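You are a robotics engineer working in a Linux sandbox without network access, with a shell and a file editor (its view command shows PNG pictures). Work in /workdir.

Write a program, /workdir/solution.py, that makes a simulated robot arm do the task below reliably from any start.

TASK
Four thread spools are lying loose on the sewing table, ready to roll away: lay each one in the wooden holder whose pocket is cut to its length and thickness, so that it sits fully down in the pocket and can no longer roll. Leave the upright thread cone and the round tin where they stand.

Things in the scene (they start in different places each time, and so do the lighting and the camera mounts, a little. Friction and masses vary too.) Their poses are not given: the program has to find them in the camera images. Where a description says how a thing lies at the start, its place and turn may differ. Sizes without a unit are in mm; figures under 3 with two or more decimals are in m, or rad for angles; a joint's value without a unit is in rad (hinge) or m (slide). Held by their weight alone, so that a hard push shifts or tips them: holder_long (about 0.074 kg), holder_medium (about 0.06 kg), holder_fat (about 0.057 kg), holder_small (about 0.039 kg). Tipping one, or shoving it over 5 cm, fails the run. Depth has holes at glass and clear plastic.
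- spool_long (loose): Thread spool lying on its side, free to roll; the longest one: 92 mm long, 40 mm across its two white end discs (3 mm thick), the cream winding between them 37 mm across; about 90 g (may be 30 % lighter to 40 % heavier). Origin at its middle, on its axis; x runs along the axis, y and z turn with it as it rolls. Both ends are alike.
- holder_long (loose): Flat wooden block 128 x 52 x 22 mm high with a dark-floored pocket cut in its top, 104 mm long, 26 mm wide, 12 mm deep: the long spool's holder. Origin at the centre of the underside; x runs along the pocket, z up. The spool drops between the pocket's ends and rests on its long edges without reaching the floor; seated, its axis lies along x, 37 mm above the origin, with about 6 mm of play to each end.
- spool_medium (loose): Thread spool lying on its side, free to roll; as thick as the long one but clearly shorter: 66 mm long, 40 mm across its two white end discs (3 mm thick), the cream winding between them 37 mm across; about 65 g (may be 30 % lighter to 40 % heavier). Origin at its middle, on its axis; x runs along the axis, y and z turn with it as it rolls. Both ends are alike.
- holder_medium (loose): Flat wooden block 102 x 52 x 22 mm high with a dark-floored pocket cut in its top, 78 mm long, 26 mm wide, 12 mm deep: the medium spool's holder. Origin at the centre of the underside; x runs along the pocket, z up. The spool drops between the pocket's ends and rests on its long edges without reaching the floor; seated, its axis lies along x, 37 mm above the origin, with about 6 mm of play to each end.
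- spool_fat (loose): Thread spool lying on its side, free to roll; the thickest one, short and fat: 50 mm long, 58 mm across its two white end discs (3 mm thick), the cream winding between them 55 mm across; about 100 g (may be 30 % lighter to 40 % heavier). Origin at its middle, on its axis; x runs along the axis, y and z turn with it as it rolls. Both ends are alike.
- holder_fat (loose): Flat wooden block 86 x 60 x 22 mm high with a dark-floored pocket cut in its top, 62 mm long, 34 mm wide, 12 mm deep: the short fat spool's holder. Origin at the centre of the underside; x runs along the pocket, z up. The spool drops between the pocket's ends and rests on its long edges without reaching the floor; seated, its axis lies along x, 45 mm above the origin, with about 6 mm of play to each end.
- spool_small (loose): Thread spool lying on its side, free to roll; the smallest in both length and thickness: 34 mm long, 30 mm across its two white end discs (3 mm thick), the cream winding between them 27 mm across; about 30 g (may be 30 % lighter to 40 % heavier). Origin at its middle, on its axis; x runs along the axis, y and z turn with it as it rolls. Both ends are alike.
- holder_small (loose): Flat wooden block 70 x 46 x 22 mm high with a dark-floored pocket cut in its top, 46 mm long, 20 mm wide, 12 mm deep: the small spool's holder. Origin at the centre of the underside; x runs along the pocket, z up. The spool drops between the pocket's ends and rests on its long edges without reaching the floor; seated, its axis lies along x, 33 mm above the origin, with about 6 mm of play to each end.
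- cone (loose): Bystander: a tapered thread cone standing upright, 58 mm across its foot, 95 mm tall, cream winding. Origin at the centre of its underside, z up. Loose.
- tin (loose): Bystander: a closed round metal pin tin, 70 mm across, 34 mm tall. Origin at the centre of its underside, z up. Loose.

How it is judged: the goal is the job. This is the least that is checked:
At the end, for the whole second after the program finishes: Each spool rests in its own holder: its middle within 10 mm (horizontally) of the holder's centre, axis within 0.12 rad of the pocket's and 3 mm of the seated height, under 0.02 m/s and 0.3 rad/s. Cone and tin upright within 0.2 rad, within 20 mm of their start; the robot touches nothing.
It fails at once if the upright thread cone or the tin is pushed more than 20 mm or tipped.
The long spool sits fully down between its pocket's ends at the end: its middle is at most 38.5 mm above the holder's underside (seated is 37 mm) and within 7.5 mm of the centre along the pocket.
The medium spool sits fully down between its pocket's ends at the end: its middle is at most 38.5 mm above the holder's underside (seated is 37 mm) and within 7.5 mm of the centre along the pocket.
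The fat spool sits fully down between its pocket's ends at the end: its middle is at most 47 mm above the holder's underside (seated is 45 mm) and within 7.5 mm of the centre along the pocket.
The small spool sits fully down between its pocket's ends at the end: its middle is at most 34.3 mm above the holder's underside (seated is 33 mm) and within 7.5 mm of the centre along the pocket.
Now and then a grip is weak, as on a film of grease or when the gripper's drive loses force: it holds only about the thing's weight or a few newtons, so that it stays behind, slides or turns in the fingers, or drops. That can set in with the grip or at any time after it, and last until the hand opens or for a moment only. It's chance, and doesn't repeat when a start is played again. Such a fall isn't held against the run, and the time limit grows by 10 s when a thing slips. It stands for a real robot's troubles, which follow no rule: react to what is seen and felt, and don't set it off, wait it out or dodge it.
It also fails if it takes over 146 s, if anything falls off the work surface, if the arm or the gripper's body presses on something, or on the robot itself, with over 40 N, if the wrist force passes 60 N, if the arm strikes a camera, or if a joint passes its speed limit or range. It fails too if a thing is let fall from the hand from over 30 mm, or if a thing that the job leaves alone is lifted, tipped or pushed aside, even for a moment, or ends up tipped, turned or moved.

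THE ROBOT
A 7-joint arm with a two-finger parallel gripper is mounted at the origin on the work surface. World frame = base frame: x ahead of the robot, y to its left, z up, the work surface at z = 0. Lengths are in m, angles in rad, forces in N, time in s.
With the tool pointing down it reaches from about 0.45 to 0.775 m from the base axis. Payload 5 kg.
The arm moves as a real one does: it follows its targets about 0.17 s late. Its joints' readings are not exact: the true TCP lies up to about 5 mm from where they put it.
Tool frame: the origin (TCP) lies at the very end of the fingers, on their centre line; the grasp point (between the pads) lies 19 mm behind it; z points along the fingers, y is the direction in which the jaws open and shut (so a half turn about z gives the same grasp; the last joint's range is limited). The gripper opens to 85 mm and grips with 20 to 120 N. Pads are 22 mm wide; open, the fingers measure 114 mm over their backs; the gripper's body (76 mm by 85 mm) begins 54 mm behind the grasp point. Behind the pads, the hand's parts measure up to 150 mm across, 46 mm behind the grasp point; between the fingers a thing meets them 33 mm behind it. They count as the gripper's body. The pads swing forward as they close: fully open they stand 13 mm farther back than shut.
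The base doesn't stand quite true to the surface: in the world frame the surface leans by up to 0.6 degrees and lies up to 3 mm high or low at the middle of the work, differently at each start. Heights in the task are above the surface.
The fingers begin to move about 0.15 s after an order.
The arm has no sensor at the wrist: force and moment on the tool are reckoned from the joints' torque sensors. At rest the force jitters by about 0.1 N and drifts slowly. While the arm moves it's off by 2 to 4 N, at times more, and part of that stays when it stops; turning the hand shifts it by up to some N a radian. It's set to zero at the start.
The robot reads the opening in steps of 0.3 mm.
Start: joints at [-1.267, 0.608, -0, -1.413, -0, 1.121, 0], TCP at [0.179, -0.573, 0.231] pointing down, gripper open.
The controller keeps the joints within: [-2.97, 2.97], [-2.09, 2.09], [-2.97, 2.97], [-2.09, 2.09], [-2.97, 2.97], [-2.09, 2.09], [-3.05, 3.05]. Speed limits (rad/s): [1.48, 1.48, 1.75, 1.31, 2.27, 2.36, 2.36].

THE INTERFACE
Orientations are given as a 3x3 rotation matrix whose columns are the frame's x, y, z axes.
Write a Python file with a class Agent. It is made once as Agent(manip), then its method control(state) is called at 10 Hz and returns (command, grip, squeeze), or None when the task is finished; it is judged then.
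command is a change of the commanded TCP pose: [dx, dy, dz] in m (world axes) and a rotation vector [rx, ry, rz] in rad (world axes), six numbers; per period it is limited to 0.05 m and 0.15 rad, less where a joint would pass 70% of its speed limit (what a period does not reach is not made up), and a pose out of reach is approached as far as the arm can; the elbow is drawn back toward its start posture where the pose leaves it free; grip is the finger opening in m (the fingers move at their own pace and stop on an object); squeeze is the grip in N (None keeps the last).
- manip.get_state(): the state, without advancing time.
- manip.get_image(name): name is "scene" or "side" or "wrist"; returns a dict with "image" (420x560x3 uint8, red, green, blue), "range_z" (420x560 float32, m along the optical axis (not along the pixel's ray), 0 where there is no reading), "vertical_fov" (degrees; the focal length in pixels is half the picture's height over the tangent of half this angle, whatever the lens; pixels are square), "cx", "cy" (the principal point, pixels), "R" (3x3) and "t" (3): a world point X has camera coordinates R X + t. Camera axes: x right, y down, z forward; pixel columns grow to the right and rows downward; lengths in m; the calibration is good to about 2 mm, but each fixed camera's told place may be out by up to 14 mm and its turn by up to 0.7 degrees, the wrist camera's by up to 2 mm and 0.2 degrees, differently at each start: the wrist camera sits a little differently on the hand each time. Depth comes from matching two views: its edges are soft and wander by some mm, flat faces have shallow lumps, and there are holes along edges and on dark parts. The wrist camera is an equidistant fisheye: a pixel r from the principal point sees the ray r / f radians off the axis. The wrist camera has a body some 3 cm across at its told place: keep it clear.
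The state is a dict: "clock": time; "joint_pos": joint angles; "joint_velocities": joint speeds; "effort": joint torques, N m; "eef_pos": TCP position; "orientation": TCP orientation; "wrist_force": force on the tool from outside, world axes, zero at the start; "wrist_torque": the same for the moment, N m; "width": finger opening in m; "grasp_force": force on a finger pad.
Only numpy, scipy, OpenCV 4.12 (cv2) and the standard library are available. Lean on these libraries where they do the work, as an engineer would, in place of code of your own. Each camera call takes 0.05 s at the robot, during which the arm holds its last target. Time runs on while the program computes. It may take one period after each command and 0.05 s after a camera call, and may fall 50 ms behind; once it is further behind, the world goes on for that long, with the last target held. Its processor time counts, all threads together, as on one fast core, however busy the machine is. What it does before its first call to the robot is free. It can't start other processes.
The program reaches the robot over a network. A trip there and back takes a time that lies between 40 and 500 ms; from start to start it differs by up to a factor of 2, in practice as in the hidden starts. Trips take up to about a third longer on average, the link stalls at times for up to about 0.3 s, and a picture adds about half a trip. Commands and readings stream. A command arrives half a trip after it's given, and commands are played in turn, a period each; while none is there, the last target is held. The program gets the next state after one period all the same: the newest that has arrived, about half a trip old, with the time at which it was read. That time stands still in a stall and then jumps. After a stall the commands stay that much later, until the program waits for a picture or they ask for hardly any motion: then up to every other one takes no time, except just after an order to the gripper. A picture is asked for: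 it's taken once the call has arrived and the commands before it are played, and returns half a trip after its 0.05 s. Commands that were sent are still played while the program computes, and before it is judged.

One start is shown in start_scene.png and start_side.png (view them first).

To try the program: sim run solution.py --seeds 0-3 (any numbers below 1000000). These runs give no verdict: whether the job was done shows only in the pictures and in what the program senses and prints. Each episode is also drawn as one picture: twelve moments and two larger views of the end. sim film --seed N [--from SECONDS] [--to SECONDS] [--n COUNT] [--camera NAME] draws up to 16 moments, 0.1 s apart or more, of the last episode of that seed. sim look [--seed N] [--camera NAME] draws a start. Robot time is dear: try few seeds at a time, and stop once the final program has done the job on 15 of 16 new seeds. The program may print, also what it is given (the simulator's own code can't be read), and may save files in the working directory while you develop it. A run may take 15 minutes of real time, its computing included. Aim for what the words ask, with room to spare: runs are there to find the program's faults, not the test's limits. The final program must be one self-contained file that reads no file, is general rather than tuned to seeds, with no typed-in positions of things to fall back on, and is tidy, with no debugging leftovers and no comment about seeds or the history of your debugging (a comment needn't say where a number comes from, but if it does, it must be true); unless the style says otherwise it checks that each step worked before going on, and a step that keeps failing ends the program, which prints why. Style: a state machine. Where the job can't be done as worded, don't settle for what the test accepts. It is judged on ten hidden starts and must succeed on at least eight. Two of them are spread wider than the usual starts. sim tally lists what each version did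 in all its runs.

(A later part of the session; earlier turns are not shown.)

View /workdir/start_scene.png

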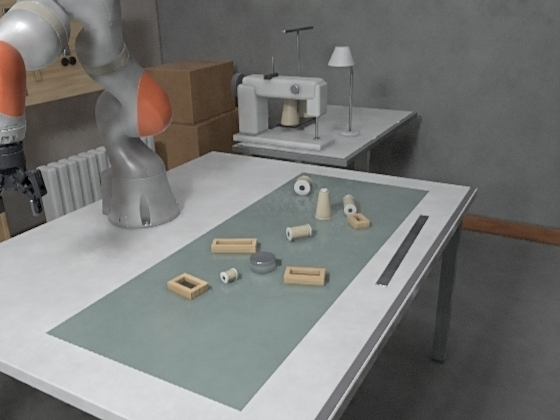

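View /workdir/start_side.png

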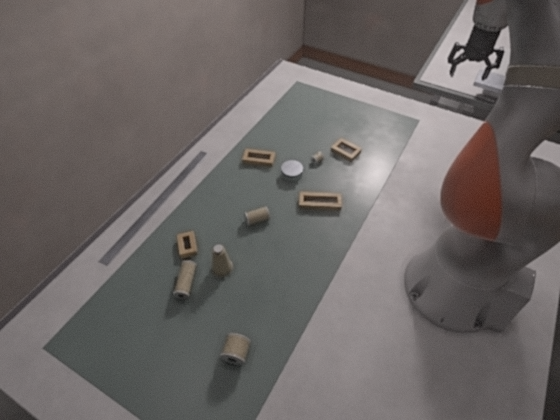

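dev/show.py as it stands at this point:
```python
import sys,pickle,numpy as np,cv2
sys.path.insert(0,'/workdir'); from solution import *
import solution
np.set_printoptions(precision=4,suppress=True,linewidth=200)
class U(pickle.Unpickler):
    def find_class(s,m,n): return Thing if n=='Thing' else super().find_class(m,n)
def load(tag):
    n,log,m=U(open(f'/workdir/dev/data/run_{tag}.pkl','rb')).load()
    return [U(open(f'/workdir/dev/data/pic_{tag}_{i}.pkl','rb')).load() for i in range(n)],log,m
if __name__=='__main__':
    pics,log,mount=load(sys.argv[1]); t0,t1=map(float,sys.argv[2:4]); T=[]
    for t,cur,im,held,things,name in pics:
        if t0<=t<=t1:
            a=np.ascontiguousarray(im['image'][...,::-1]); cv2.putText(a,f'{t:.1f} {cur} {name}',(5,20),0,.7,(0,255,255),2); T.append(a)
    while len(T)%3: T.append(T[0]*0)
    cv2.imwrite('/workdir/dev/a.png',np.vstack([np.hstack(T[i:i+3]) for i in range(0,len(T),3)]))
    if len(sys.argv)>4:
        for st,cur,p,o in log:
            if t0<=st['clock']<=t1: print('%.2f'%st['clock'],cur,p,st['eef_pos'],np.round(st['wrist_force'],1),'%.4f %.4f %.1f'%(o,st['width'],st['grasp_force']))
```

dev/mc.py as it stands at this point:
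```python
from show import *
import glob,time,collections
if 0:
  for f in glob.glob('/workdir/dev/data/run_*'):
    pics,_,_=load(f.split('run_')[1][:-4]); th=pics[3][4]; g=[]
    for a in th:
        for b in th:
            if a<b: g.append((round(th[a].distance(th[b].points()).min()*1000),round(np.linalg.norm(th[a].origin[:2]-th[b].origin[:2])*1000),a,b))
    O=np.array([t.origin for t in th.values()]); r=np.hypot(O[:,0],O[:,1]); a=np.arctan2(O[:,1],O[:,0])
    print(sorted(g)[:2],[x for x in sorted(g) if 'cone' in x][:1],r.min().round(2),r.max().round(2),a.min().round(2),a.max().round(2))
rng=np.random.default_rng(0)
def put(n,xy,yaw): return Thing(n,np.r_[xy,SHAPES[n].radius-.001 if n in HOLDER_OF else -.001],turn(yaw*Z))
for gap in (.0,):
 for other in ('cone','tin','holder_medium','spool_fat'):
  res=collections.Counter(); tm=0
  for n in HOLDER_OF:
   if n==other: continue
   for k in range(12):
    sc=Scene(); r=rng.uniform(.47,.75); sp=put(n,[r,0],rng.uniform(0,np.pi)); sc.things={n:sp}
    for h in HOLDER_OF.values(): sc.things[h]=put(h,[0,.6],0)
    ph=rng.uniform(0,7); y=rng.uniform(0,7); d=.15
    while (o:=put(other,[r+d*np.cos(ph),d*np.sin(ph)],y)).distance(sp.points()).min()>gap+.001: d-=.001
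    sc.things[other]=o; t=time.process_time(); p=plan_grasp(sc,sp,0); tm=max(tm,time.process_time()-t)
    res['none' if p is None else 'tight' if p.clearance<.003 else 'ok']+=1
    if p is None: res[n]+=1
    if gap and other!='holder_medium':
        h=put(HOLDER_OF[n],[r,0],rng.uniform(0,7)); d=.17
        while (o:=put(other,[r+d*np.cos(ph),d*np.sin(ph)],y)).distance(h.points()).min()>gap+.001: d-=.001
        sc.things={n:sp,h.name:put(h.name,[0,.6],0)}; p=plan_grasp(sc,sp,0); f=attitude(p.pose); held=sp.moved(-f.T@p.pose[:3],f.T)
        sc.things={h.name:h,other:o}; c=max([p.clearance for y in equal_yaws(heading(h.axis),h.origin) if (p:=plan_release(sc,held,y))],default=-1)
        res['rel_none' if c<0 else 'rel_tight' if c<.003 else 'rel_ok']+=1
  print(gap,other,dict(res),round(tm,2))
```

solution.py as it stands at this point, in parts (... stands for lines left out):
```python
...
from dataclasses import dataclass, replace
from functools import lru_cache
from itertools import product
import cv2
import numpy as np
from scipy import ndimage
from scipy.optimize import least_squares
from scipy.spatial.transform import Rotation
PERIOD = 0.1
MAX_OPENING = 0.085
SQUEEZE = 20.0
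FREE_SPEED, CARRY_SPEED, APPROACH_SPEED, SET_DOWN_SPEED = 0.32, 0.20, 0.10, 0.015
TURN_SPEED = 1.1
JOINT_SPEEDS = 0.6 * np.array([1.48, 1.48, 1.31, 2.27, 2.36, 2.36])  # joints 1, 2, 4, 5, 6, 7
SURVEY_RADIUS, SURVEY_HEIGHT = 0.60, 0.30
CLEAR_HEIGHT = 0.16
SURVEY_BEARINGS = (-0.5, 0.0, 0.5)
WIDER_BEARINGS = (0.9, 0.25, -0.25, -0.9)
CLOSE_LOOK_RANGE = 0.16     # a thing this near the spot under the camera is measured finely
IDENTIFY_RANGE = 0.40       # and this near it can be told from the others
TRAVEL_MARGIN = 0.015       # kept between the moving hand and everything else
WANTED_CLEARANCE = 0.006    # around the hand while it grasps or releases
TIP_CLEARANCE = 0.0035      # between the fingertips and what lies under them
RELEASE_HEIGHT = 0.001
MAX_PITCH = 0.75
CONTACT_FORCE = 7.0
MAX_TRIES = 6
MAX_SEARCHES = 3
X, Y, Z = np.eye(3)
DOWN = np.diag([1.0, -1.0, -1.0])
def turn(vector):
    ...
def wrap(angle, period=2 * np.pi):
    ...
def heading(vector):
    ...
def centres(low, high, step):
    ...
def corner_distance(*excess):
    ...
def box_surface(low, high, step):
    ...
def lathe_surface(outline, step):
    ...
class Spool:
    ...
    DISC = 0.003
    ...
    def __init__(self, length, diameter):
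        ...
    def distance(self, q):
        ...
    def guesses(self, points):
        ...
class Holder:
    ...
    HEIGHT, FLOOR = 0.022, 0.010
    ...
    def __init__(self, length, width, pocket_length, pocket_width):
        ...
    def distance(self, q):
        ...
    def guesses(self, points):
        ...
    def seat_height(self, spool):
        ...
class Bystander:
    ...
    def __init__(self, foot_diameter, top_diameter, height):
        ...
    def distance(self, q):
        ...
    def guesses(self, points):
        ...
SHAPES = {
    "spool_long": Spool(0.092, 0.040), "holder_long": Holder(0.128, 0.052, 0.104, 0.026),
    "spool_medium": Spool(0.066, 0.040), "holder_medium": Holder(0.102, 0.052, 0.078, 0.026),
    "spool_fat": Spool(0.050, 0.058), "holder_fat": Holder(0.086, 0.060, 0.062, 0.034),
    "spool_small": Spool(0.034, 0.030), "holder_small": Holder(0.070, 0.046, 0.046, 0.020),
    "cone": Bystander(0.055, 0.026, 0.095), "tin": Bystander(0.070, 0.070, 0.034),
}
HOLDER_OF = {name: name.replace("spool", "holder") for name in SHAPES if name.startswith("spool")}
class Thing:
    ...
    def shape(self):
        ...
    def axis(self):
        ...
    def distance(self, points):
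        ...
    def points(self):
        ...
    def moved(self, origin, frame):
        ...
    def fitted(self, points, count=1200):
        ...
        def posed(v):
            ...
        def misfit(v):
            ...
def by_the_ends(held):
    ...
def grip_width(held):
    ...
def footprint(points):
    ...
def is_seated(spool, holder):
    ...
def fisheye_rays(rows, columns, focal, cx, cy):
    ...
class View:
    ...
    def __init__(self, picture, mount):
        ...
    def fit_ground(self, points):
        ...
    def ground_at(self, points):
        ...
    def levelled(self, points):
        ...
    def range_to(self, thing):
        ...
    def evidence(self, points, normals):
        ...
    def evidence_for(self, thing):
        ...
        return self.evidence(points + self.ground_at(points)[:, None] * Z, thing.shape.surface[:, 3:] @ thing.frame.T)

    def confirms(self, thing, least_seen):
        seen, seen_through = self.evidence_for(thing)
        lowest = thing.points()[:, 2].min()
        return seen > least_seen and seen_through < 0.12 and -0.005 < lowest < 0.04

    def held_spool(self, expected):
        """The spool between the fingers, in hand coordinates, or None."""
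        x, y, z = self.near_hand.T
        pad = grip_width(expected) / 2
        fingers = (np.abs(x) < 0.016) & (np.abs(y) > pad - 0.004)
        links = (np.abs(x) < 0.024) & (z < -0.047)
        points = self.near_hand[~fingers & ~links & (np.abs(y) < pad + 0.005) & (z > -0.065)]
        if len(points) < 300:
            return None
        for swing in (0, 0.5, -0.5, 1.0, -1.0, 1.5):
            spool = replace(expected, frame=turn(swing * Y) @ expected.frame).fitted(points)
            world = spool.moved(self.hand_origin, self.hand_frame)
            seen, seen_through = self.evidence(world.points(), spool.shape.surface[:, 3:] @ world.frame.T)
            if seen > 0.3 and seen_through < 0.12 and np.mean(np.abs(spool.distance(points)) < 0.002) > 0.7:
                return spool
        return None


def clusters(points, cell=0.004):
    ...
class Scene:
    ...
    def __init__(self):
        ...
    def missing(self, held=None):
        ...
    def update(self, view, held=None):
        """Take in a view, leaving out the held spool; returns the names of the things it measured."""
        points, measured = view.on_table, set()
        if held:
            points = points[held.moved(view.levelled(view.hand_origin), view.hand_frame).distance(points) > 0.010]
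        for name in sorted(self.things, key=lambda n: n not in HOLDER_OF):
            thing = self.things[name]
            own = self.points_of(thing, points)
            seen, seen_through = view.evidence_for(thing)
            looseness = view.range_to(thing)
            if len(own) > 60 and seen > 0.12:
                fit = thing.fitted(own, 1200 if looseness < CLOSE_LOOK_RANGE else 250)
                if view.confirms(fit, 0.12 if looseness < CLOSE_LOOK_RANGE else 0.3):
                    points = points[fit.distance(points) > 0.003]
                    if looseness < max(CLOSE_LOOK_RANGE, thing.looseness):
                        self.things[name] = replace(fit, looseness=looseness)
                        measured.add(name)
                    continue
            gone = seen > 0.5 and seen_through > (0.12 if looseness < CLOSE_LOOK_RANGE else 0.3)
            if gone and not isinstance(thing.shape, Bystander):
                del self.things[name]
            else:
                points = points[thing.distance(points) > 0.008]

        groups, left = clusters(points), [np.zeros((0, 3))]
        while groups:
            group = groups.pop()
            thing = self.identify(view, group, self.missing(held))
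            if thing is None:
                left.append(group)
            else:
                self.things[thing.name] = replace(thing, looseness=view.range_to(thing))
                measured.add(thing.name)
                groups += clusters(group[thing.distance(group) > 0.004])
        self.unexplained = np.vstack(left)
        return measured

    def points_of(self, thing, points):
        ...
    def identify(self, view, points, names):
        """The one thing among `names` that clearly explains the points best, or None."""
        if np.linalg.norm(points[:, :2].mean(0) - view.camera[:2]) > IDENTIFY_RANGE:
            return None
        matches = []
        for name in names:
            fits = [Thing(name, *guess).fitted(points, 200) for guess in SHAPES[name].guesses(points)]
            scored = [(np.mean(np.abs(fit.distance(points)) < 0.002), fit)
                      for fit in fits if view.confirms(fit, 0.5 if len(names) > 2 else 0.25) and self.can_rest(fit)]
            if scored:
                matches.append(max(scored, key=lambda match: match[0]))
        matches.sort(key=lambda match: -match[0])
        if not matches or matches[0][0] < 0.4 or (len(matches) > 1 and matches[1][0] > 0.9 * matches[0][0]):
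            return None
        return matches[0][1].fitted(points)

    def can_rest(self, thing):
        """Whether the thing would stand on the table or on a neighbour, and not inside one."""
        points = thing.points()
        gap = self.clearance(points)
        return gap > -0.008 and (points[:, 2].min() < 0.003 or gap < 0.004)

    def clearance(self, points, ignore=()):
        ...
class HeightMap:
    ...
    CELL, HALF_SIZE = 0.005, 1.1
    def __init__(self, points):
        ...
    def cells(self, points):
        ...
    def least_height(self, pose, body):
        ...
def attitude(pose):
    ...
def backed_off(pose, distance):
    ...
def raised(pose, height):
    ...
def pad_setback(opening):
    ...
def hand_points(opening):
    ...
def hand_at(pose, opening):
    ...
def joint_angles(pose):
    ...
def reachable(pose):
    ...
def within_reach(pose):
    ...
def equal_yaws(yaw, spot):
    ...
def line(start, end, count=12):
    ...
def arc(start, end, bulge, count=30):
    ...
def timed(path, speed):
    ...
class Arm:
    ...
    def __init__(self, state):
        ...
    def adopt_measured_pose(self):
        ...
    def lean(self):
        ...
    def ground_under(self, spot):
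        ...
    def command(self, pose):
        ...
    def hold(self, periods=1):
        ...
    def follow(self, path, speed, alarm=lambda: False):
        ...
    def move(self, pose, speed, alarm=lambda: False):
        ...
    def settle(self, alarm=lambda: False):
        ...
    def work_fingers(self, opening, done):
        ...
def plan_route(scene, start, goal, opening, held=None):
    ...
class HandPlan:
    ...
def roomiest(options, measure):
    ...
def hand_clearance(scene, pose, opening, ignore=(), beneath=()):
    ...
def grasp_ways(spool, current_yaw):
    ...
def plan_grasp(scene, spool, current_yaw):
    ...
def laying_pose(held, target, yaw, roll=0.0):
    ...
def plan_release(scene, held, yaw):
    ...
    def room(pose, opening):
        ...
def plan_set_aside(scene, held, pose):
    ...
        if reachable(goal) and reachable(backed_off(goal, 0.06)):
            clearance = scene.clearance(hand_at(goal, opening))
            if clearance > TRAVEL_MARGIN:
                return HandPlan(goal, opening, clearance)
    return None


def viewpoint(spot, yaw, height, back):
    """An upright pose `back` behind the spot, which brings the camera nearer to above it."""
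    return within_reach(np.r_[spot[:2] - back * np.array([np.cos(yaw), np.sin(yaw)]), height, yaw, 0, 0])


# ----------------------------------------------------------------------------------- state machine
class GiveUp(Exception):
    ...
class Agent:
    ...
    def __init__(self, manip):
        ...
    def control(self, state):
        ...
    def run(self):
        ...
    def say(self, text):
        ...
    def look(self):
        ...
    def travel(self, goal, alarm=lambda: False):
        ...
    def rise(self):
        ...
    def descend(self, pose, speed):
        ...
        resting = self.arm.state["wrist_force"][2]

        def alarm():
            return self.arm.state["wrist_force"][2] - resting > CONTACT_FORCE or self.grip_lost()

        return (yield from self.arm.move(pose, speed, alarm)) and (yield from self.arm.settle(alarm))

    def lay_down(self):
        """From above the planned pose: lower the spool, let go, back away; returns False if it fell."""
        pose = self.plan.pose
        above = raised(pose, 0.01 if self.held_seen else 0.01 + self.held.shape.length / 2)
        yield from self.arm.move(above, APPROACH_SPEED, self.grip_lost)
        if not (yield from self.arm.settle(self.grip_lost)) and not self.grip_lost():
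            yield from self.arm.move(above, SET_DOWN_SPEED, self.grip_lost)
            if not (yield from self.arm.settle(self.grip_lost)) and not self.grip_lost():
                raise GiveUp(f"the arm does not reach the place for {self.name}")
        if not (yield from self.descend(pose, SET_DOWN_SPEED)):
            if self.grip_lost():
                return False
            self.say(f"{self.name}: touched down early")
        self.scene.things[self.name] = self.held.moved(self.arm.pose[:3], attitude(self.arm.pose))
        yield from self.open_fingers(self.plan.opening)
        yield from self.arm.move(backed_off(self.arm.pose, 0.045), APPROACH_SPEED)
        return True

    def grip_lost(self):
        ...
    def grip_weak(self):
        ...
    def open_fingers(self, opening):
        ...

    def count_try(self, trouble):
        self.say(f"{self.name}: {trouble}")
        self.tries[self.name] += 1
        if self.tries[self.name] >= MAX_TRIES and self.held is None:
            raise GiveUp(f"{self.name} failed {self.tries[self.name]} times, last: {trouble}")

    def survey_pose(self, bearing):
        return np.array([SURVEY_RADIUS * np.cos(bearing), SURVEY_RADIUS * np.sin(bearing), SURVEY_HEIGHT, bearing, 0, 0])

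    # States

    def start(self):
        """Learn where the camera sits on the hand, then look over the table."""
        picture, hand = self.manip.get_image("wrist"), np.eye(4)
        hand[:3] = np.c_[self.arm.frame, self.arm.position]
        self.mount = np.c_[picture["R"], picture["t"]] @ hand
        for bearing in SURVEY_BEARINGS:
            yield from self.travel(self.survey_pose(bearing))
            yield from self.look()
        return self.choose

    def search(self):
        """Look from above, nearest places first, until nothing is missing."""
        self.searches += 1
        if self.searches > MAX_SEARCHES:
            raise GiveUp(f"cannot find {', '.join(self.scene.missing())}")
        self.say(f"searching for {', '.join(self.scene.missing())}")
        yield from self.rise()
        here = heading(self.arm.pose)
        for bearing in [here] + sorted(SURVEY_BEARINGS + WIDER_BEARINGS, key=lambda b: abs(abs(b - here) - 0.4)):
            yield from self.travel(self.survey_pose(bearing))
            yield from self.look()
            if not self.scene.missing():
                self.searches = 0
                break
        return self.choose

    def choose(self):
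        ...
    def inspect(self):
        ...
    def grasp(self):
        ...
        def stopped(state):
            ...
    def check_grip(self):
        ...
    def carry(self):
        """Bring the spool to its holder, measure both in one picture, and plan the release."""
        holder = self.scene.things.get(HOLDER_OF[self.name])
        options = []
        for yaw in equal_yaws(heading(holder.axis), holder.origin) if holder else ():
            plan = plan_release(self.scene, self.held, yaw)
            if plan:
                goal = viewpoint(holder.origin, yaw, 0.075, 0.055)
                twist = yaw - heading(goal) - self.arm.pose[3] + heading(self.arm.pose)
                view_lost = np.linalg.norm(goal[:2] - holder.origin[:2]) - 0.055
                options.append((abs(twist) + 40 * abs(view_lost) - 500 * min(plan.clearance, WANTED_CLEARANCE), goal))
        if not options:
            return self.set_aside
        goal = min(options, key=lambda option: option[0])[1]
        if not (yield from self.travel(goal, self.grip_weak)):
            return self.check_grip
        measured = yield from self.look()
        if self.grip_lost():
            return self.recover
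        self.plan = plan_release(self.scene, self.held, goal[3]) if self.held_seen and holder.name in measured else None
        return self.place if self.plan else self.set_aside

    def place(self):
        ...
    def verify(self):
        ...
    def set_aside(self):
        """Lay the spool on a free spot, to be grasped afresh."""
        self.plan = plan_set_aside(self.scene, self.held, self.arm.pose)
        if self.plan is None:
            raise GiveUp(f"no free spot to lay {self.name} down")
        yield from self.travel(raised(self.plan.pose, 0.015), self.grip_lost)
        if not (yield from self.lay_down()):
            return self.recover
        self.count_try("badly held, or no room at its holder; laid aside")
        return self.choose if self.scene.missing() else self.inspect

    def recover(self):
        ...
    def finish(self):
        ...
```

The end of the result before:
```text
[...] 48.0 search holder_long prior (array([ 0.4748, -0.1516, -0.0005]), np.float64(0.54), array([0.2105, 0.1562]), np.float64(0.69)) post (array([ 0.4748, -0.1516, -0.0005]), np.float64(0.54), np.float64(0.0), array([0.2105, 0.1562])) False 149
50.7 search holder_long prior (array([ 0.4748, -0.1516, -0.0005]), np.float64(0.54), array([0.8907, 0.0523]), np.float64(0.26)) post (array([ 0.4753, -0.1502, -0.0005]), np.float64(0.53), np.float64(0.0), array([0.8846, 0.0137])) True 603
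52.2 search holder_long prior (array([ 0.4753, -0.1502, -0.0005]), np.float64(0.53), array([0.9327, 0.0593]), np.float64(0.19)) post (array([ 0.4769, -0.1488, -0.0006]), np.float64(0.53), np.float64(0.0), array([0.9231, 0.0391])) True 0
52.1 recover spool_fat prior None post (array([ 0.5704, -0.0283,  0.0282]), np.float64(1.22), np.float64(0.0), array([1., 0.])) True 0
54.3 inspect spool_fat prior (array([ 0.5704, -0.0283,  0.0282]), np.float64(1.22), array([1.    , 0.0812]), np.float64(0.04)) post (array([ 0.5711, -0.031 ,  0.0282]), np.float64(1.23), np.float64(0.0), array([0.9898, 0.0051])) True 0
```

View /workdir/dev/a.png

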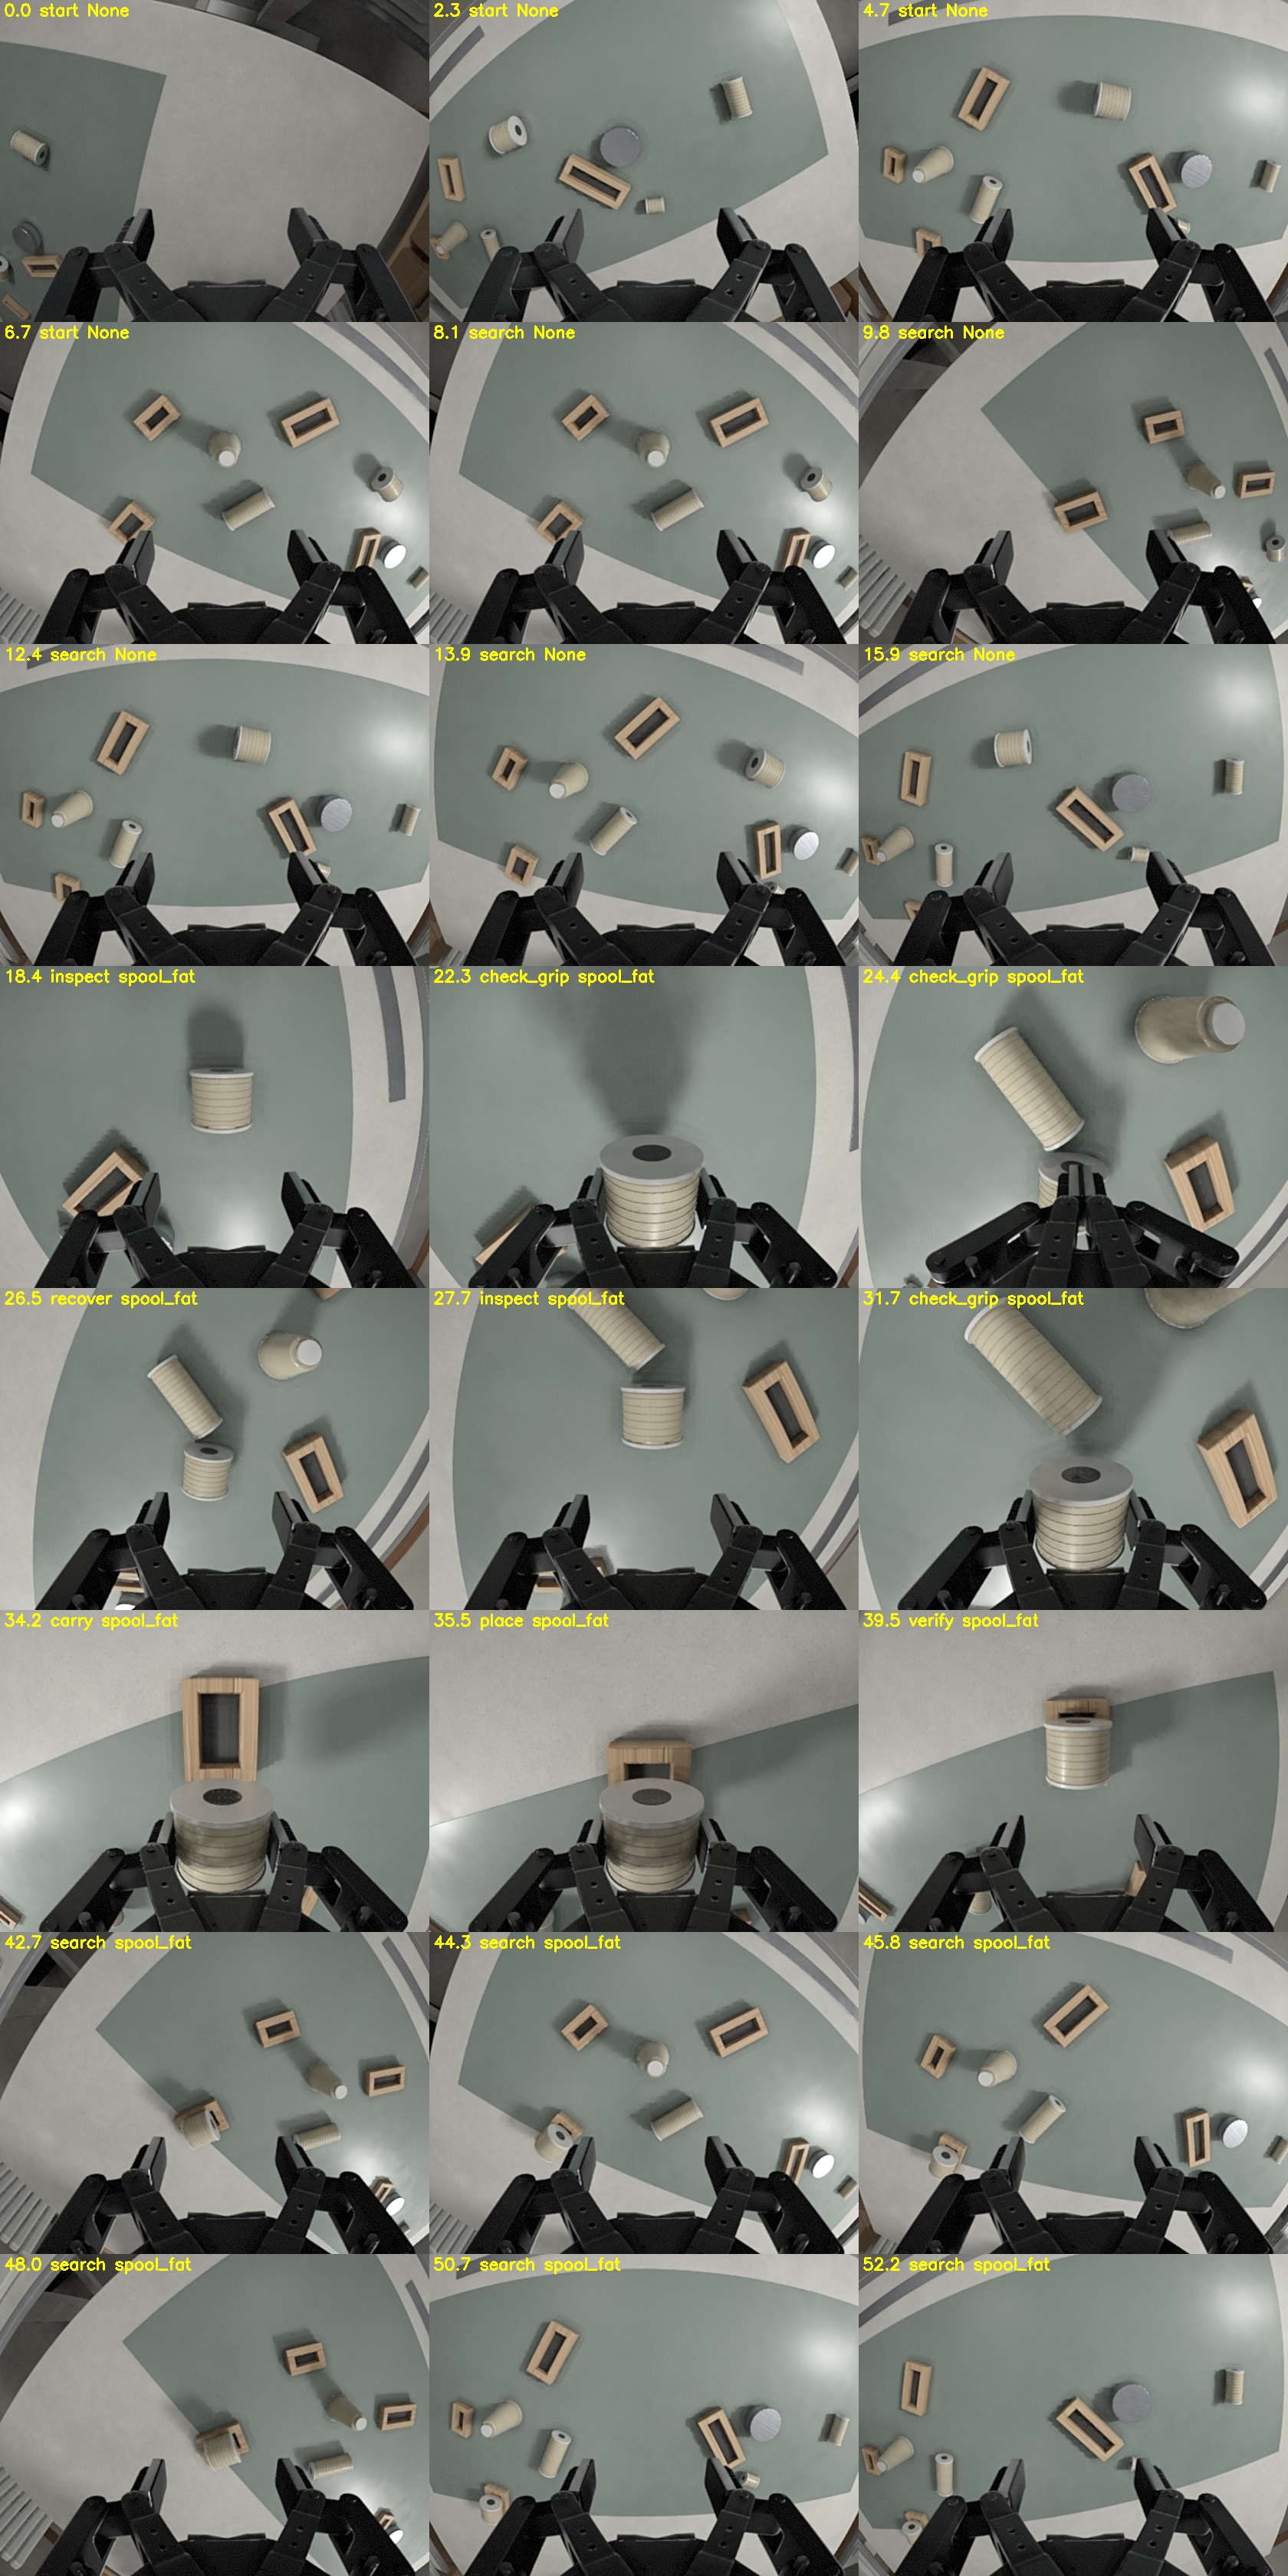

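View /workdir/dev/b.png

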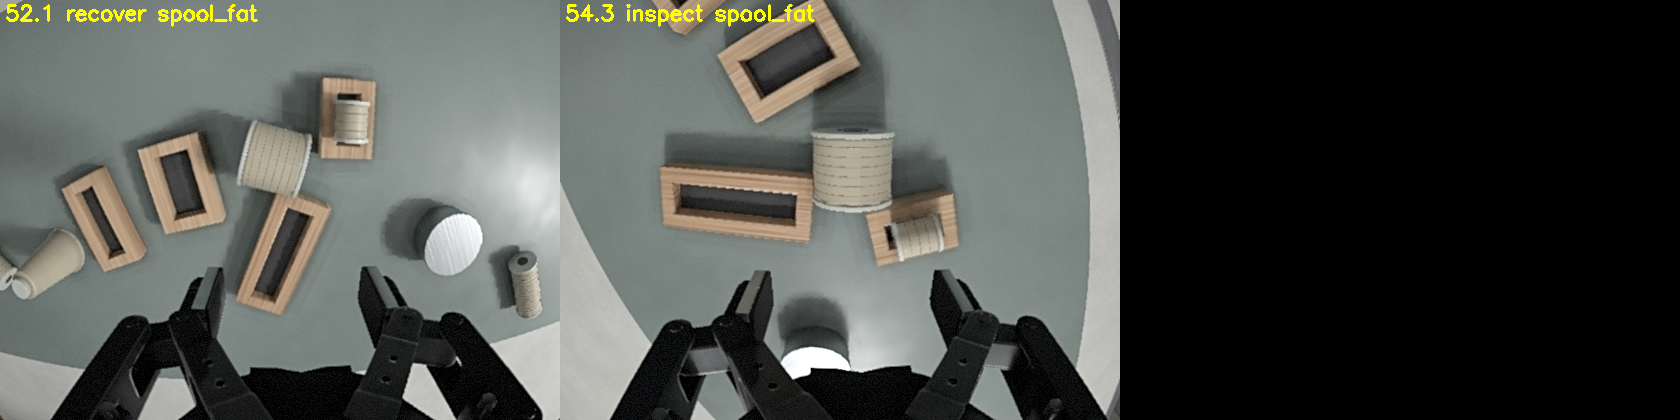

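```bash
cd /workdir; python3 - <<'E'
s=open('solution.py').read()
def R(a,b):
    global s
    assert s.count(a)==1,a
    s=s.replace(a,b)
R('''            thing = self.things[name]
            own = self.points_of(thing, points)
            seen, seen_through = view.evidence_for(thing)
            looseness = view.range_to(thing)
''','''            thing = self.things[name]
            looseness = view.range_to(thing)
            if looseness > SIGHT_RANGE:
                points = points[thing.distance(points) > 0.015]
                continue
            own = self.points_of(thing, points)
            seen, seen_through = view.evidence_for(thing)
''')
R("CLOSE_LOOK_RANGE else 0.3)\n            if gone","CLOSE_LOOK_RANGE else 0.5)\n            if gone")
R('''        if np.linalg.norm(points[:, :2].mean(0) - view.camera[:2]) > IDENTIFY_RANGE:
            return None
''','')
R('''            group = groups.pop()
''','''            group = groups.pop()
            if np.linalg.norm(group[:, :2].mean(0) - view.camera[:2]) > SIGHT_RANGE:
                continue
''')
R("IDENTIFY_RANGE = 0.40       # and this near it can be told from the others","SIGHT_RANGE = 0.40          # and beyond this it is not judged at all")
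R('''        return matches[0][1].fitted(points)
''','''        thing = matches[0][1].fitted(points)
        has_rival = sum(type(SHAPES[name]) is type(thing.shape) for name in names) > 1
        return None if has_rival and not view.shows_ends(thing) else thing
''')
R('''    def held_spool''','''    def shows_ends(self, thing):
        """Whether there is free space in sight past both ends, so that it is not part of a longer thing."""
        if abs(thing.axis[2]) > 0.9:
            return True
        along, up = thing.shape.surface[:, 0], (thing.shape.surface[:, 3:] @ thing.frame.T)[:, 2] > 0.6
        for sign in (1, -1):
            points = thing.points()[up & (sign * along > along[up].max() - 0.005)] + sign * 0.011 * thing.axis
            seen, seen_through = self.evidence(points + self.ground_at(points)[:, None] * Z, Z)
            if seen * seen_through < 0.5:
                return False
        return True

    def held_spool''')
open('solution.py','w').write(s)
E
cat > dev/t4.py <<'E'
from show import *
import glob,collections
bad=0;n=0
for f in sorted(glob.glob('/workdir/dev/data/run_*')):
    tag=f.split('run_')[1][:-4]; pics,log,mount=load(tag)
    sc=Scene()
    for p in pics[1:4]: sc.update(View(p[2],mount))
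    F=np.array([st['grasp_force'] for st,cur,_,o in log if cur=='carry'])
    print(tag,'missing after survey',sc.missing(),'force pct',np.percentile(F,[1,5,50]))
    for i,p in enumerate(pics[1:-1],1):
        if p[3] or p[1] not in('start','search','inspect'): continue
        s2=Scene(); s2.update(View(p[2],mount)); truth=pics[i+1][4] if p[1]=='inspect' else sc.things
        if p[1]=='search' and p[0]>20: continue
        for k,t in s2.things.items():
            n+=1
            if k in truth and np.linalg.norm(truth[k].origin-t.origin)>.015: print('  WRONG',p[0],p[1],k,t.origin,truth[k].origin)
print(n)
E
OPENBLAS_NUM_THREADS=1 python3 dev/t4.py
```

```text
1925470_24832 missing after survey [] force pct [21.5458 21.5465 22.6979]
  WRONG 18.8417 inspect spool_long [0.4894 0.2342 0.0494] [ 0.3883 -0.3436  0.019 ]
1925470_24833 missing after survey [] force pct [22.3121 22.313  22.556 ]
1925471_24835 missing after survey [] force pct [22.2759 22.2988 22.8764]
1936932_1361 missing after survey [] force pct [21.8652 21.8661 22.8884]
  WRONG 22.3667 inspect holder_small [ 0.5775  0.199  -0.0006] [ 0.4222 -0.3624 -0.0008]
159
```

```bash
cd /workdir; cat > dev/t5.py <<'E'
from show import *
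T=[]
for tag,t,k in(('1925470_24832',18.84,'spool_long'),('1936932_1361',22.37,'holder_small')):
    pics,log,mount=load(tag); p=min(pics,key=lambda p:abs(p[0]-t)); v=View(p[2],mount); s=Scene(); s.update(v); th=s.things[k]
    g=min(clusters(v.on_table),key=lambda g:np.linalg.norm(g.mean(0)-th.origin))
    print(th.axis,v.evidence_for(th),len(g),np.mean(abs(th.distance(g))<.002),np.mean(abs(th.distance(g))<.001),np.mean(th.distance(g)<-.002),th.looseness); T.append(p[2]['image'][...,::-1])
    for n,th in s.things.items():
        g=min(clusters(v.on_table),key=lambda g:np.linalg.norm(g.mean(0)-th.origin)); print('  ',n,np.array(v.evidence_for(th)),np.mean(abs(th.distance(g))<.002))
cv2.imwrite('dev/a.png',np.hstack(T))
E
python3 dev/t5.py
```

View /workdir/dev/a.png

```text
[ 0.0808 -0.1091 -0.9907] (np.float64(0.56047197640118), np.float64(0.0)) 3040 0.9203947368421053 0.7384868421052632 0.000986842105263158 0.17127034216018525
   holder_fat [0.9909 0.    ] 0.9899862715012517
   spool_long [0.5605 0.    ] 0.9203947368421053
   holder_medium [0.926 0.   ] 0.824086916319926
   spool_small [1. 0.] 0.18323316381568808
[-0.7039  0.7103  0.    ] (np.float64(0.5277777777777778), np.float64(0.10526315789473684)) 4743 0.45920303605313095 0.37845245625131774 0.0056925996204933585 0.18890635621872393
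   spool_medium [0.9896 0.    ] 0.9981374557645744
   holder_small [0.5278 0.1053] 0.45920303605313095
   holder_long [0.9135 0.0184] 0.9851225898595573
```

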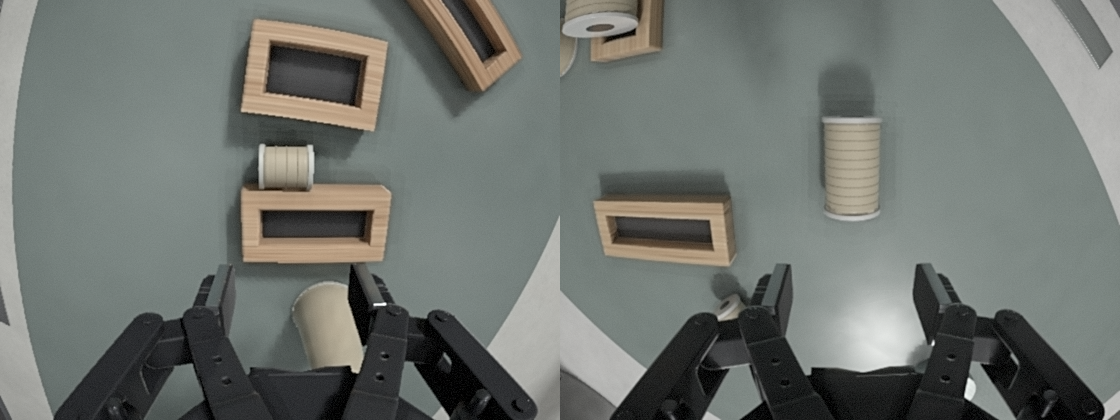

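```bash
cd /workdir; python3 - <<'E'
s=open('solution.py').read()
def R(a,b):
    global s
    assert s.count(a)==1,a
    s=s.replace(a,b)
R("view.confirms(fit, 0.5 if len(names) > 2 else 0.25)","view.confirms(fit, least_seen)")
R('''        matches = []
''','''        matches, least_seen = [], 0.7 if len(names) > 2 else 0.3
''')
R('''        """Whether the thing would stand on the table or on a neighbour, and not inside one."""
        points = thing.points()
        gap = self.clearance(points)
        return gap > -0.008 and (points[:, 2].min() < 0.003 or gap < 0.004)
''','''        """Whether the thing would lie or stand on the table, or lean on a neighbour without being inside it."""
        points, slope = thing.points(), abs(thing.axis[2])
        gap = self.clearance(points)
        by_itself = points[:, 2].min() < 0.003 and not 0.15 < slope < 0.997
        return gap > -0.008 and (by_itself or gap < 0.004)
''')
R('''        above = raised(pose, 0.01 if self.held_seen else 0.01 + self.held.shape.length / 2)
''','''        above = self.above_release()
''')
R('''    def lay_down(self):''','''    def above_release(self):
        """Where the slow descent begins: higher if it is not known how the spool hangs."""
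        return raised(self.plan.pose, 0.01 if self.held_seen else 0.01 + self.held.shape.length / 2)

    def lay_down(self):''')
R("self.travel(raised(self.plan.pose, 0.015), self.grip_lost)","self.travel(self.above_release(), self.grip_lost)")
R('''        pose = self.plan.pose
        above = self.above_release()
''','''        above = self.above_release()
''')
R("self.descend(pose, SET_DOWN_SPEED)","self.descend(self.plan.pose, SET_DOWN_SPEED)")
R("in sorted(self.things, key=lambda n: n not in HOLDER_OF):","in sorted(self.things, key=lambda n: n not in HOLDER_OF):  # spools first")
R('''        return np.array([SURVEY_RADIUS * np.cos(bearing), SURVEY_RADIUS * np.sin(bearing), SURVEY_HEIGHT, bearing, 0, 0])

''','@@')
R('''    def survey_pose(self, bearing):
@@''','')
s=s.replace("self.survey_pose(","survey_pose(")
R('''def viewpoint(''','''def survey_pose(bearing):
    return np.array([SURVEY_RADIUS * np.cos(bearing), SURVEY_RADIUS * np.sin(bearing), SURVEY_HEIGHT, bearing, 0, 0])


def viewpoint(''')
R('''        self.plan = plan_release(self.scene, self.held, goal[3]) if self.held_seen and holder.name in measured else None
''','''        both_seen = self.held_seen and holder.name in measured
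        self.plan = plan_release(self.scene, self.held, goal[3]) if both_seen else None
''')
open('solution.py','w').write(s)
E
OPENBLAS_NUM_THREADS=1 python3 dev/t4.py; awk 'length>120{print FILENAME": "FNR}' solution.py; sed -n '/^# ---.* state machine/,$p' solution.py
```

```text
1925470_24832 missing after survey [] force pct [21.5458 21.5465 22.6979]
  WRONG 54.3333 inspect spool_small [ 0.4797 -0.1872  0.0164] [ 0.5995 -0.0988  0.032 ]
1925470_24833 missing after survey [] force pct [22.3121 22.313  22.556 ]
1925471_24835 missing after survey [] force pct [22.2759 22.2988 22.8764]
1936932_1361 missing after survey [] force pct [21.8652 21.8661 22.8884]
154
# ----------------------------------------------------------------------------------- state machine

class GiveUp(Exception):
    """A step keeps failing."""


class Agent:
    """Each state is a generator that yields commands and returns the next state (None at the end)."""

    def __init__(self, manip):
        self.manip = manip
        self.arm = None
        self.mount = None           # the hand's pose in camera coordinates
        self.scene = Scene()
        self.seated = set()
        self.tries = dict.fromkeys(HOLDER_OF, 0)
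        self.searches = 0
        self.name = None            # the spool being worked on
        self.held = None            # that spool in hand coordinates, while it is in the hand
        self.held_seen = False      # whether the last picture showed it there
        self.plan = None
        self.machine = self.run()

    def control(self, state):
        if self.arm is None:
            self.arm = Arm(state)
        self.arm.state = state
        return next(self.machine, None)

    def run(self):
        state = self.start
        try:
            while state is not None:
                state = yield from state()
        except GiveUp as reason:
            self.say(f"giving up: {reason}")

    def say(self, text):
        print(f"[{self.arm.state['clock']:6.1f} s] {text}")

    # Steps shared by the states

    def look(self):
        """Take a wrist picture and update the scene and the held spool; returns what was measured."""
        yield from self.arm.hold(5)
        view = View(self.manip.get_image("wrist"), self.mount)
        self.arm.ground = view.ground
        if self.held:
            seen = view.held_spool(self.held)
            self.held, self.held_seen = seen or self.held, seen is not None
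        measured = self.scene.update(view, None if self.grip_lost() else self.held)
        for spool, holder in HOLDER_OF.items():
            things = [self.scene.things.get(name) for name in (spool, holder)]
            if not all(things):
                self.seated.discard(spool)
            elif {spool, holder} <= measured and max(thing.looseness for thing in things) < CLOSE_LOOK_RANGE:
                (self.seated.add if is_seated(*things) else self.seated.discard)(spool)
            elif np.linalg.norm(things[0].origin[:2] - things[1].origin[:2]) > 0.015:
                self.seated.discard(spool)
        yield from self.arm.hold()
        return measured

    def travel(self, goal, alarm=lambda: False):
        """Move clear of everything to the goal, or to above it; returns False if the alarm went."""
        opening = grip_width(self.held) if self.held else self.arm.opening
        path = plan_route(self.scene, self.arm.pose, goal, opening, self.held)
        return (yield from self.arm.follow(path, CARRY_SPEED if self.held else FREE_SPEED, alarm))

    def rise(self):
        """Go straight up until the hand is well above everything."""
        yield from self.arm.move(raised(self.arm.pose, max(0, CLEAR_HEIGHT - self.arm.pose[2])), FREE_SPEED)

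    def descend(self, pose, speed):
        """Go straight to the pose, feeling for contact; returns whether the hand got there freely."""
        resting = self.arm.state["wrist_force"][2]

        def alarm():
            return self.arm.state["wrist_force"][2] - resting > CONTACT_FORCE or self.grip_lost()

        return (yield from self.arm.move(pose, speed, alarm)) and (yield from self.arm.settle(alarm))

    def above_release(self):
        """Where the slow descent begins: higher if it is not known how the spool hangs."""
        return raised(self.plan.pose, 0.01 if self.held_seen else 0.01 + self.held.shape.length / 2)

    def lay_down(self):
        """From above the planned pose: lower the spool, let go, back away; returns False if it fell."""
        above = self.above_release()
        yield from self.arm.move(above, APPROACH_SPEED, self.grip_lost)
        if not (yield from self.arm.settle(self.grip_lost)) and not self.grip_lost():
            yield from self.arm.move(above, SET_DOWN_SPEED, self.grip_lost)
            if not (yield from self.arm.settle(self.grip_lost)) and not self.grip_lost():
                raise GiveUp(f"the arm does not reach the place for {self.name}")
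        if not (yield from self.descend(self.plan.pose, SET_DOWN_SPEED)):
            if self.grip_lost():
                return False
            self.say(f"{self.name}: touched down early")
        self.scene.things[self.name] = self.held.moved(self.arm.pose[:3], attitude(self.arm.pose))
        yield from self.open_fingers(self.plan.opening)
        yield from self.arm.move(backed_off(self.arm.pose, 0.045), APPROACH_SPEED)
        return True

    def grip_lost(self):
        return self.held is not None and self.arm.state["width"] < grip_width(self.held) - 0.008

    def grip_weak(self):
        return self.grip_lost() or self.arm.state["grasp_force"] < 0.4 * SQUEEZE

    def open_fingers(self, opening):
        if not (yield from self.arm.work_fingers(opening, lambda state: state["width"] > opening - 0.002)):
            raise GiveUp("the fingers do not open")
        self.held = None

    def count_try(self, trouble):
        self.say(f"{self.name}: {trouble}")
        self.tries[self.name] += 1
        if self.tries[self.name] >= MAX_TRIES and self.held is None:
            raise GiveUp(f"{self.name} failed {self.tries[self.name]} times, last: {trouble}")

    # States

    def start(self):
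        """Learn where the camera sits on the hand, then look over the table."""
        picture, hand = self.manip.get_image("wrist"), np.eye(4)
        hand[:3] = np.c_[self.arm.frame, self.arm.position]
        self.mount = np.c_[picture["R"], picture["t"]] @ hand
        for bearing in SURVEY_BEARINGS:
            yield from self.travel(survey_pose(bearing))
            yield from self.look()
        return self.choose

    def search(self):
        """Look from above, nearest places first, until nothing is missing."""
        self.searches += 1
        if self.searches > MAX_SEARCHES:
            raise GiveUp(f"cannot find {', '.join(self.scene.missing())}")
        self.say(f"searching for {', '.join(self.scene.missing())}")
        yield from self.rise()
        here = heading(self.arm.pose)
        for bearing in [here] + sorted(SURVEY_BEARINGS + WIDER_BEARINGS, key=lambda b: abs(abs(b - here) - 0.4)):
            yield from self.travel(survey_pose(bearing))
            yield from self.look()
            if not self.scene.missing():
                self.searches = 0
                break
        return self.choose

    def choose(self):
        """Pick the next spool: the nearest, but one that gave trouble waits for the others."""
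        yield from ()
        if self.scene.missing():
            return self.search
        waiting = [name for name in HOLDER_OF if name not in self.seated]
        if not waiting:
            return self.finish
        self.name = min(waiting, key=lambda name: 0.25 * self.tries[name]
                        + np.linalg.norm(self.scene.things[name].origin[:2] - self.arm.pose[:2]))
        return self.inspect

    def inspect(self):
        """Measure the spool from close by, once it lies still, and plan the grasp."""
        before = self.scene.things[self.name]
        draft = plan_grasp(self.scene, before, self.arm.pose[3])
        yaw = draft.pose[3] if draft else heading(before.origin)
        self.arm.opening = draft.opening if draft else MAX_OPENING
        yield from self.travel(viewpoint(before.origin, yaw, before.points()[:, 2].max() + 0.055, 0.04))
        for tolerance in (0.006, 0.0015, 0.0015, 0.0015, 0.0015):
            measured = yield from self.look()
            if self.name not in measured or self.scene.missing():
                self.count_try("not seen where it was")
                return self.choose
            spool = self.scene.things[self.name]
            if np.linalg.norm(spool.origin - before.origin) < tolerance:
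                break
            before = spool
        if self.name in self.seated:
            return self.choose
        self.plan = plan_grasp(self.scene, spool, self.arm.pose[3])
        if self.plan is None:
            self.count_try("no room to grasp it, or out of reach")
            return self.choose
        return self.grasp

    def grasp(self):
        """Close the fingers on the spool and lift it."""
        spool, pose = self.scene.things[self.name], self.plan.pose
        above = backed_off(pose, (spool.points()[:, 2].max() + TRAVEL_MARGIN + 0.005 - pose[2]) / -attitude(pose)[2, 2])
        self.arm.opening = self.plan.opening
        yield from self.travel(above)
        yield from self.arm.move(above, APPROACH_SPEED)
        if not ((yield from self.arm.settle()) and (yield from self.descend(pose, APPROACH_SPEED))):
            yield from self.arm.move(above, APPROACH_SPEED)
            self.count_try("the hand did not get down to it")
            return self.choose

        widths = []

        def stopped(state):
            widths.append(state["width"])
            return (len(widths) > 2 and widths[-3] - widths[-1] < 0.0005
                    and state["width"] < self.plan.opening - 0.003 and (state["grasp_force"] > 1 or len(widths) > 15))

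        yield from self.arm.work_fingers(0.0, stopped)
        held = spool.moved(-attitude(pose).T @ pose[:3], attitude(pose).T)
        if not -0.004 < self.arm.state["width"] - grip_width(held) < 0.006:
            yield from self.open_fingers(self.plan.opening)
            yield from self.arm.move(above, APPROACH_SPEED)
            self.count_try("the fingers did not close on it")
            return self.choose

        self.held = held
        del self.scene.things[self.name]
        yield from self.arm.move(raised(pose, 0.03), APPROACH_SPEED, self.grip_weak)
        return self.check_grip

    def check_grip(self):
        """See and feel whether the spool is held well enough to be carried."""
        yield from self.look()
        if self.grip_lost():
            return self.recover
        depth = -pad_setback(grip_width(self.held)) - self.held.origin[2]
        if not self.held_seen or depth < 0.002 or self.grip_weak() or by_the_ends(self.held):
            return self.set_aside
        return self.carry

    def carry(self):
        """Bring the spool to its holder, measure both in one picture, and plan the release."""
        holder = self.scene.things.get(HOLDER_OF[self.name])
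        options = []
        for yaw in equal_yaws(heading(holder.axis), holder.origin) if holder else ():
            plan = plan_release(self.scene, self.held, yaw)
            if plan:
                goal = viewpoint(holder.origin, yaw, 0.075, 0.055)
                twist = yaw - heading(goal) - self.arm.pose[3] + heading(self.arm.pose)
                view_lost = np.linalg.norm(goal[:2] - holder.origin[:2]) - 0.055
                options.append((abs(twist) + 40 * abs(view_lost) - 500 * min(plan.clearance, WANTED_CLEARANCE), goal))
        if not options:
            return self.set_aside
        goal = min(options, key=lambda option: option[0])[1]
        if not (yield from self.travel(goal, self.grip_weak)):
            return self.check_grip
        measured = yield from self.look()
        if self.grip_lost():
            return self.recover
        both_seen = self.held_seen and holder.name in measured
        self.plan = plan_release(self.scene, self.held, goal[3]) if both_seen else None
        return self.place if self.plan else self.set_aside

    def place(self):
        """Lay the spool in its holder, after a last look at how it sits in the hand."""
        holder = self.scene.things[HOLDER_OF[self.name]]
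        if (yield from self.travel(raised(self.plan.pose, 0.02), self.grip_lost)):
            yield from self.look()
        if self.grip_lost():
            return self.recover
        self.scene.things[holder.name] = holder     # the spool now hides it: the earlier measurement is better
        self.plan = plan_release(self.scene, self.held, self.arm.pose[3]) if self.held_seen else None
        if self.plan is None:
            return self.set_aside
        return self.verify if (yield from self.lay_down()) else self.recover

    def verify(self):
        """Look whether the spool sits fully down in the pocket."""
        yield from self.travel(viewpoint(self.plan.pose, self.arm.pose[3], self.plan.pose[2] + 0.085, 0.03))
        yield from self.look()
        if self.name in self.seated:
            self.say(f"{self.name}: seated")
        else:
            self.count_try("not seated after release")
        return self.choose

    def set_aside(self):
        """Lay the spool on a free spot, to be grasped afresh."""
        self.plan = plan_set_aside(self.scene, self.held, self.arm.pose)
        if self.plan is None:
            raise GiveUp(f"no free spot to lay {self.name} down")
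        yield from self.travel(self.above_release(), self.grip_lost)
        if not (yield from self.lay_down()):
            return self.recover
        self.count_try("badly held, or no room at its holder; laid aside")
        return self.choose if self.scene.missing() else self.inspect

    def recover(self):
        """The spool has left the hand: open the fingers, rise, and look where it went."""
        yield from self.open_fingers(grip_width(self.held) + 0.012)
        self.count_try("slipped from the hand")
        yield from self.rise()
        yield from self.look()
        return self.choose if self.scene.missing() else self.inspect

    def finish(self):
        """Lift the hand clear of everything."""
        yield from self.rise()
        yield from self.arm.settle()
        self.say("all four spools are seated")
        return None
```

```bash
cd /workdir; python3 - <<'E'
s=open('solution.py').read()
def R(a,b):
    global s
    assert s.count(a)==1,a
    s=s.replace(a,b)
R('''        matches, least_seen = [], 0.7 if len(names) > 2 else 0.3
''','''        least_seen, least_share = (0.7, 0.8) if len(names) > 2 else (0.3, 0.4)
        matches = []
''')
R('''        if not matches or matches[0][0] < 0.4 or (len(matches) > 1 and matches[1][0] > 0.9 * matches[0][0]):
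''','''        if not matches or matches[0][0] < least_share or (len(matches) > 1 and matches[1][0] > 0.9 * matches[0][0]):
''')
R(">= MAX_TRIES and self.held is None:",">= MAX_TRIES:")
R('''        yield from self.rise()
        here =''','''        if self.searches > 1:   # the missing thing may have been taken for another one
            for name in set(HOLDER_OF) - self.seated:
                self.scene.things.pop(name, None)
                self.scene.things.pop(HOLDER_OF[name], None)
        yield from self.rise()
        here =''')
open('solution.py','w').write(s)
E
OPENBLAS_NUM_THREADS=1 python3 dev/t4.py; sim run solution.py --seeds 100-107
```

```text
1925470_24832 missing after survey [] force pct [21.5458 21.5465 22.6979]
1925470_24833 missing after survey [] force pct [22.3121 22.313  22.556 ]
1925471_24835 missing after survey [] force pct [22.2759 22.2988 22.8764]
1936932_1361 missing after survey [] force pct [21.8652 21.8661 22.8884]
151
seed 100: ran (68.97 s, 0.53 s of it while the program computed)
  peaks (forces smoothed over 0.04 s; joint_speed as a share of its limit): {'wrist_N': 3.0, 'joint_speed': 0.46}
  printed:
    [  21.6 s] spool_medium: seated
    [  36.2 s] spool_fat: seated
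    [  53.4 s] spool_long: seated
    [  66.8 s] spool_small: seated
    [  67.6 s] all four spools are seated
seed 101: ran (65.93 s, 0.55 s of it while the program computed)
  peaks (forces smoothed over 0.04 s; joint_speed as a share of its limit): {'wrist_N': 3.16, 'joint_speed': 0.55}
  printed:
    [  21.2 s] spool_medium: seated
    [  34.6 s] spool_small: seated
    [  48.2 s] spool_fat: seated
    [  63.8 s] spool_long: seated
    [  64.5 s] all four spools are seated
seed 102: ran (68.23 s, 0.57 s of it while the program computed)
  peaks (forces smoothed over 0.04 s; joint_speed as a share of its limit): {'wrist_N': 2.94, 'joint_speed': 0.41}
  printed:
    [  22.5 s] spool_long: seated
    [  36.4 s] spool_small: seated
    [  51.9 s] spool_medium: seated
    [  66.0 s] spool_fat: seated
    [  66.8 s] all four spools are seated
seed 103: ran (68.61 s, 0.68 s of it while the program computed)
  peaks (forces smoothed over 0.04 s; joint_speed as a share of its limit): {'wrist_N': 4.32, 'joint_speed': 0.56}
  printed:
    [  22.8 s] spool_small: seated
    [  38.9 s] spool_long: seated
    [  52.8 s] spool_medium: seated
    [  66.5 s] spool_fat: seated
    [  67.2 s] all four spools are seated
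seed 104: stopped at 41.71 s: the force at the wrist passed 60 N (41.71 s, 0.53 s of it while the program computed)
  peaks (forces smoothed over 0.04 s; joint_speed as a share of its limit): {'wrist_N': 61.09, 'joint_speed': 0.51}
  printed:
    [  20.5 s] spool_fat: seated
    [  34.9 s] spool_long: seated
    [  41.6 s] spool_small: touched down early
seed 105: ran (84.43 s, 0.65 s of it while the program computed)
  peaks (forces smoothed over 0.04 s; joint_speed as a share of its limit): {'wrist_N': 3.72, 'joint_speed': 0.53}
  printed:
    [   6.9 s] searching for spool_small
    [  29.3 s] spool_medium: seated
    [  38.2 s] spool_small: badly held, or no room at its holder; laid aside
    [  53.7 s] spool_small: seated
    [  68.7 s] spool_long: seated
    [  82.3 s] spool_fat: seated
    [  83.1 s] all four spools are seated
seed 106: ran (68.49 s, 0.71 s of it while the program computed)
  peaks (forces smoothed over 0.04 s; joint_speed as a share of its limit): {'wrist_N': 3.38, 'joint_speed': 0.51}
  printed:
    [  21.4 s] spool_small: seated
    [  35.4 s] spool_fat: seated
    [  50.2 s] spool_long: seated
    [  66.3 s] spool_medium: seated
    [  67.1 s] all four spools are seated
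seed 107: ran (66.17 s, 0.5 s of it while the program computed)
  peaks (forces smoothed over 0.04 s; joint_speed as a share of its limit): {'wrist_N': 3.92, 'joint_speed': 0.53}
  printed:
    [  21.7 s] spool_medium: seated
    [  35.3 s] spool_long: seated
    [  50.2 s] spool_fat: seated
    [  64.0 s] spool_small: seated
    [  64.8 s] all four spools are seated
seed 100 drawn, picture: /workdir/pics/film_25_100.png
seed 101 drawn, picture: /workdir/pics/film_25_101.png
seed 102 drawn, picture: /workdir/pics/film_25_102.png
seed 103 drawn, picture: /workdir/pics/film_25_103.png
seed 104 drawn, picture: /workdir/pics/film_25_104.png
seed 105 drawn, picture: /workdir/pics/film_25_105.png
seed 106 drawn, picture: /workdir/pics/film_25_106.png
seed 107 drawn, picture: /workdir/pics/film_25_107.png
8 run
```

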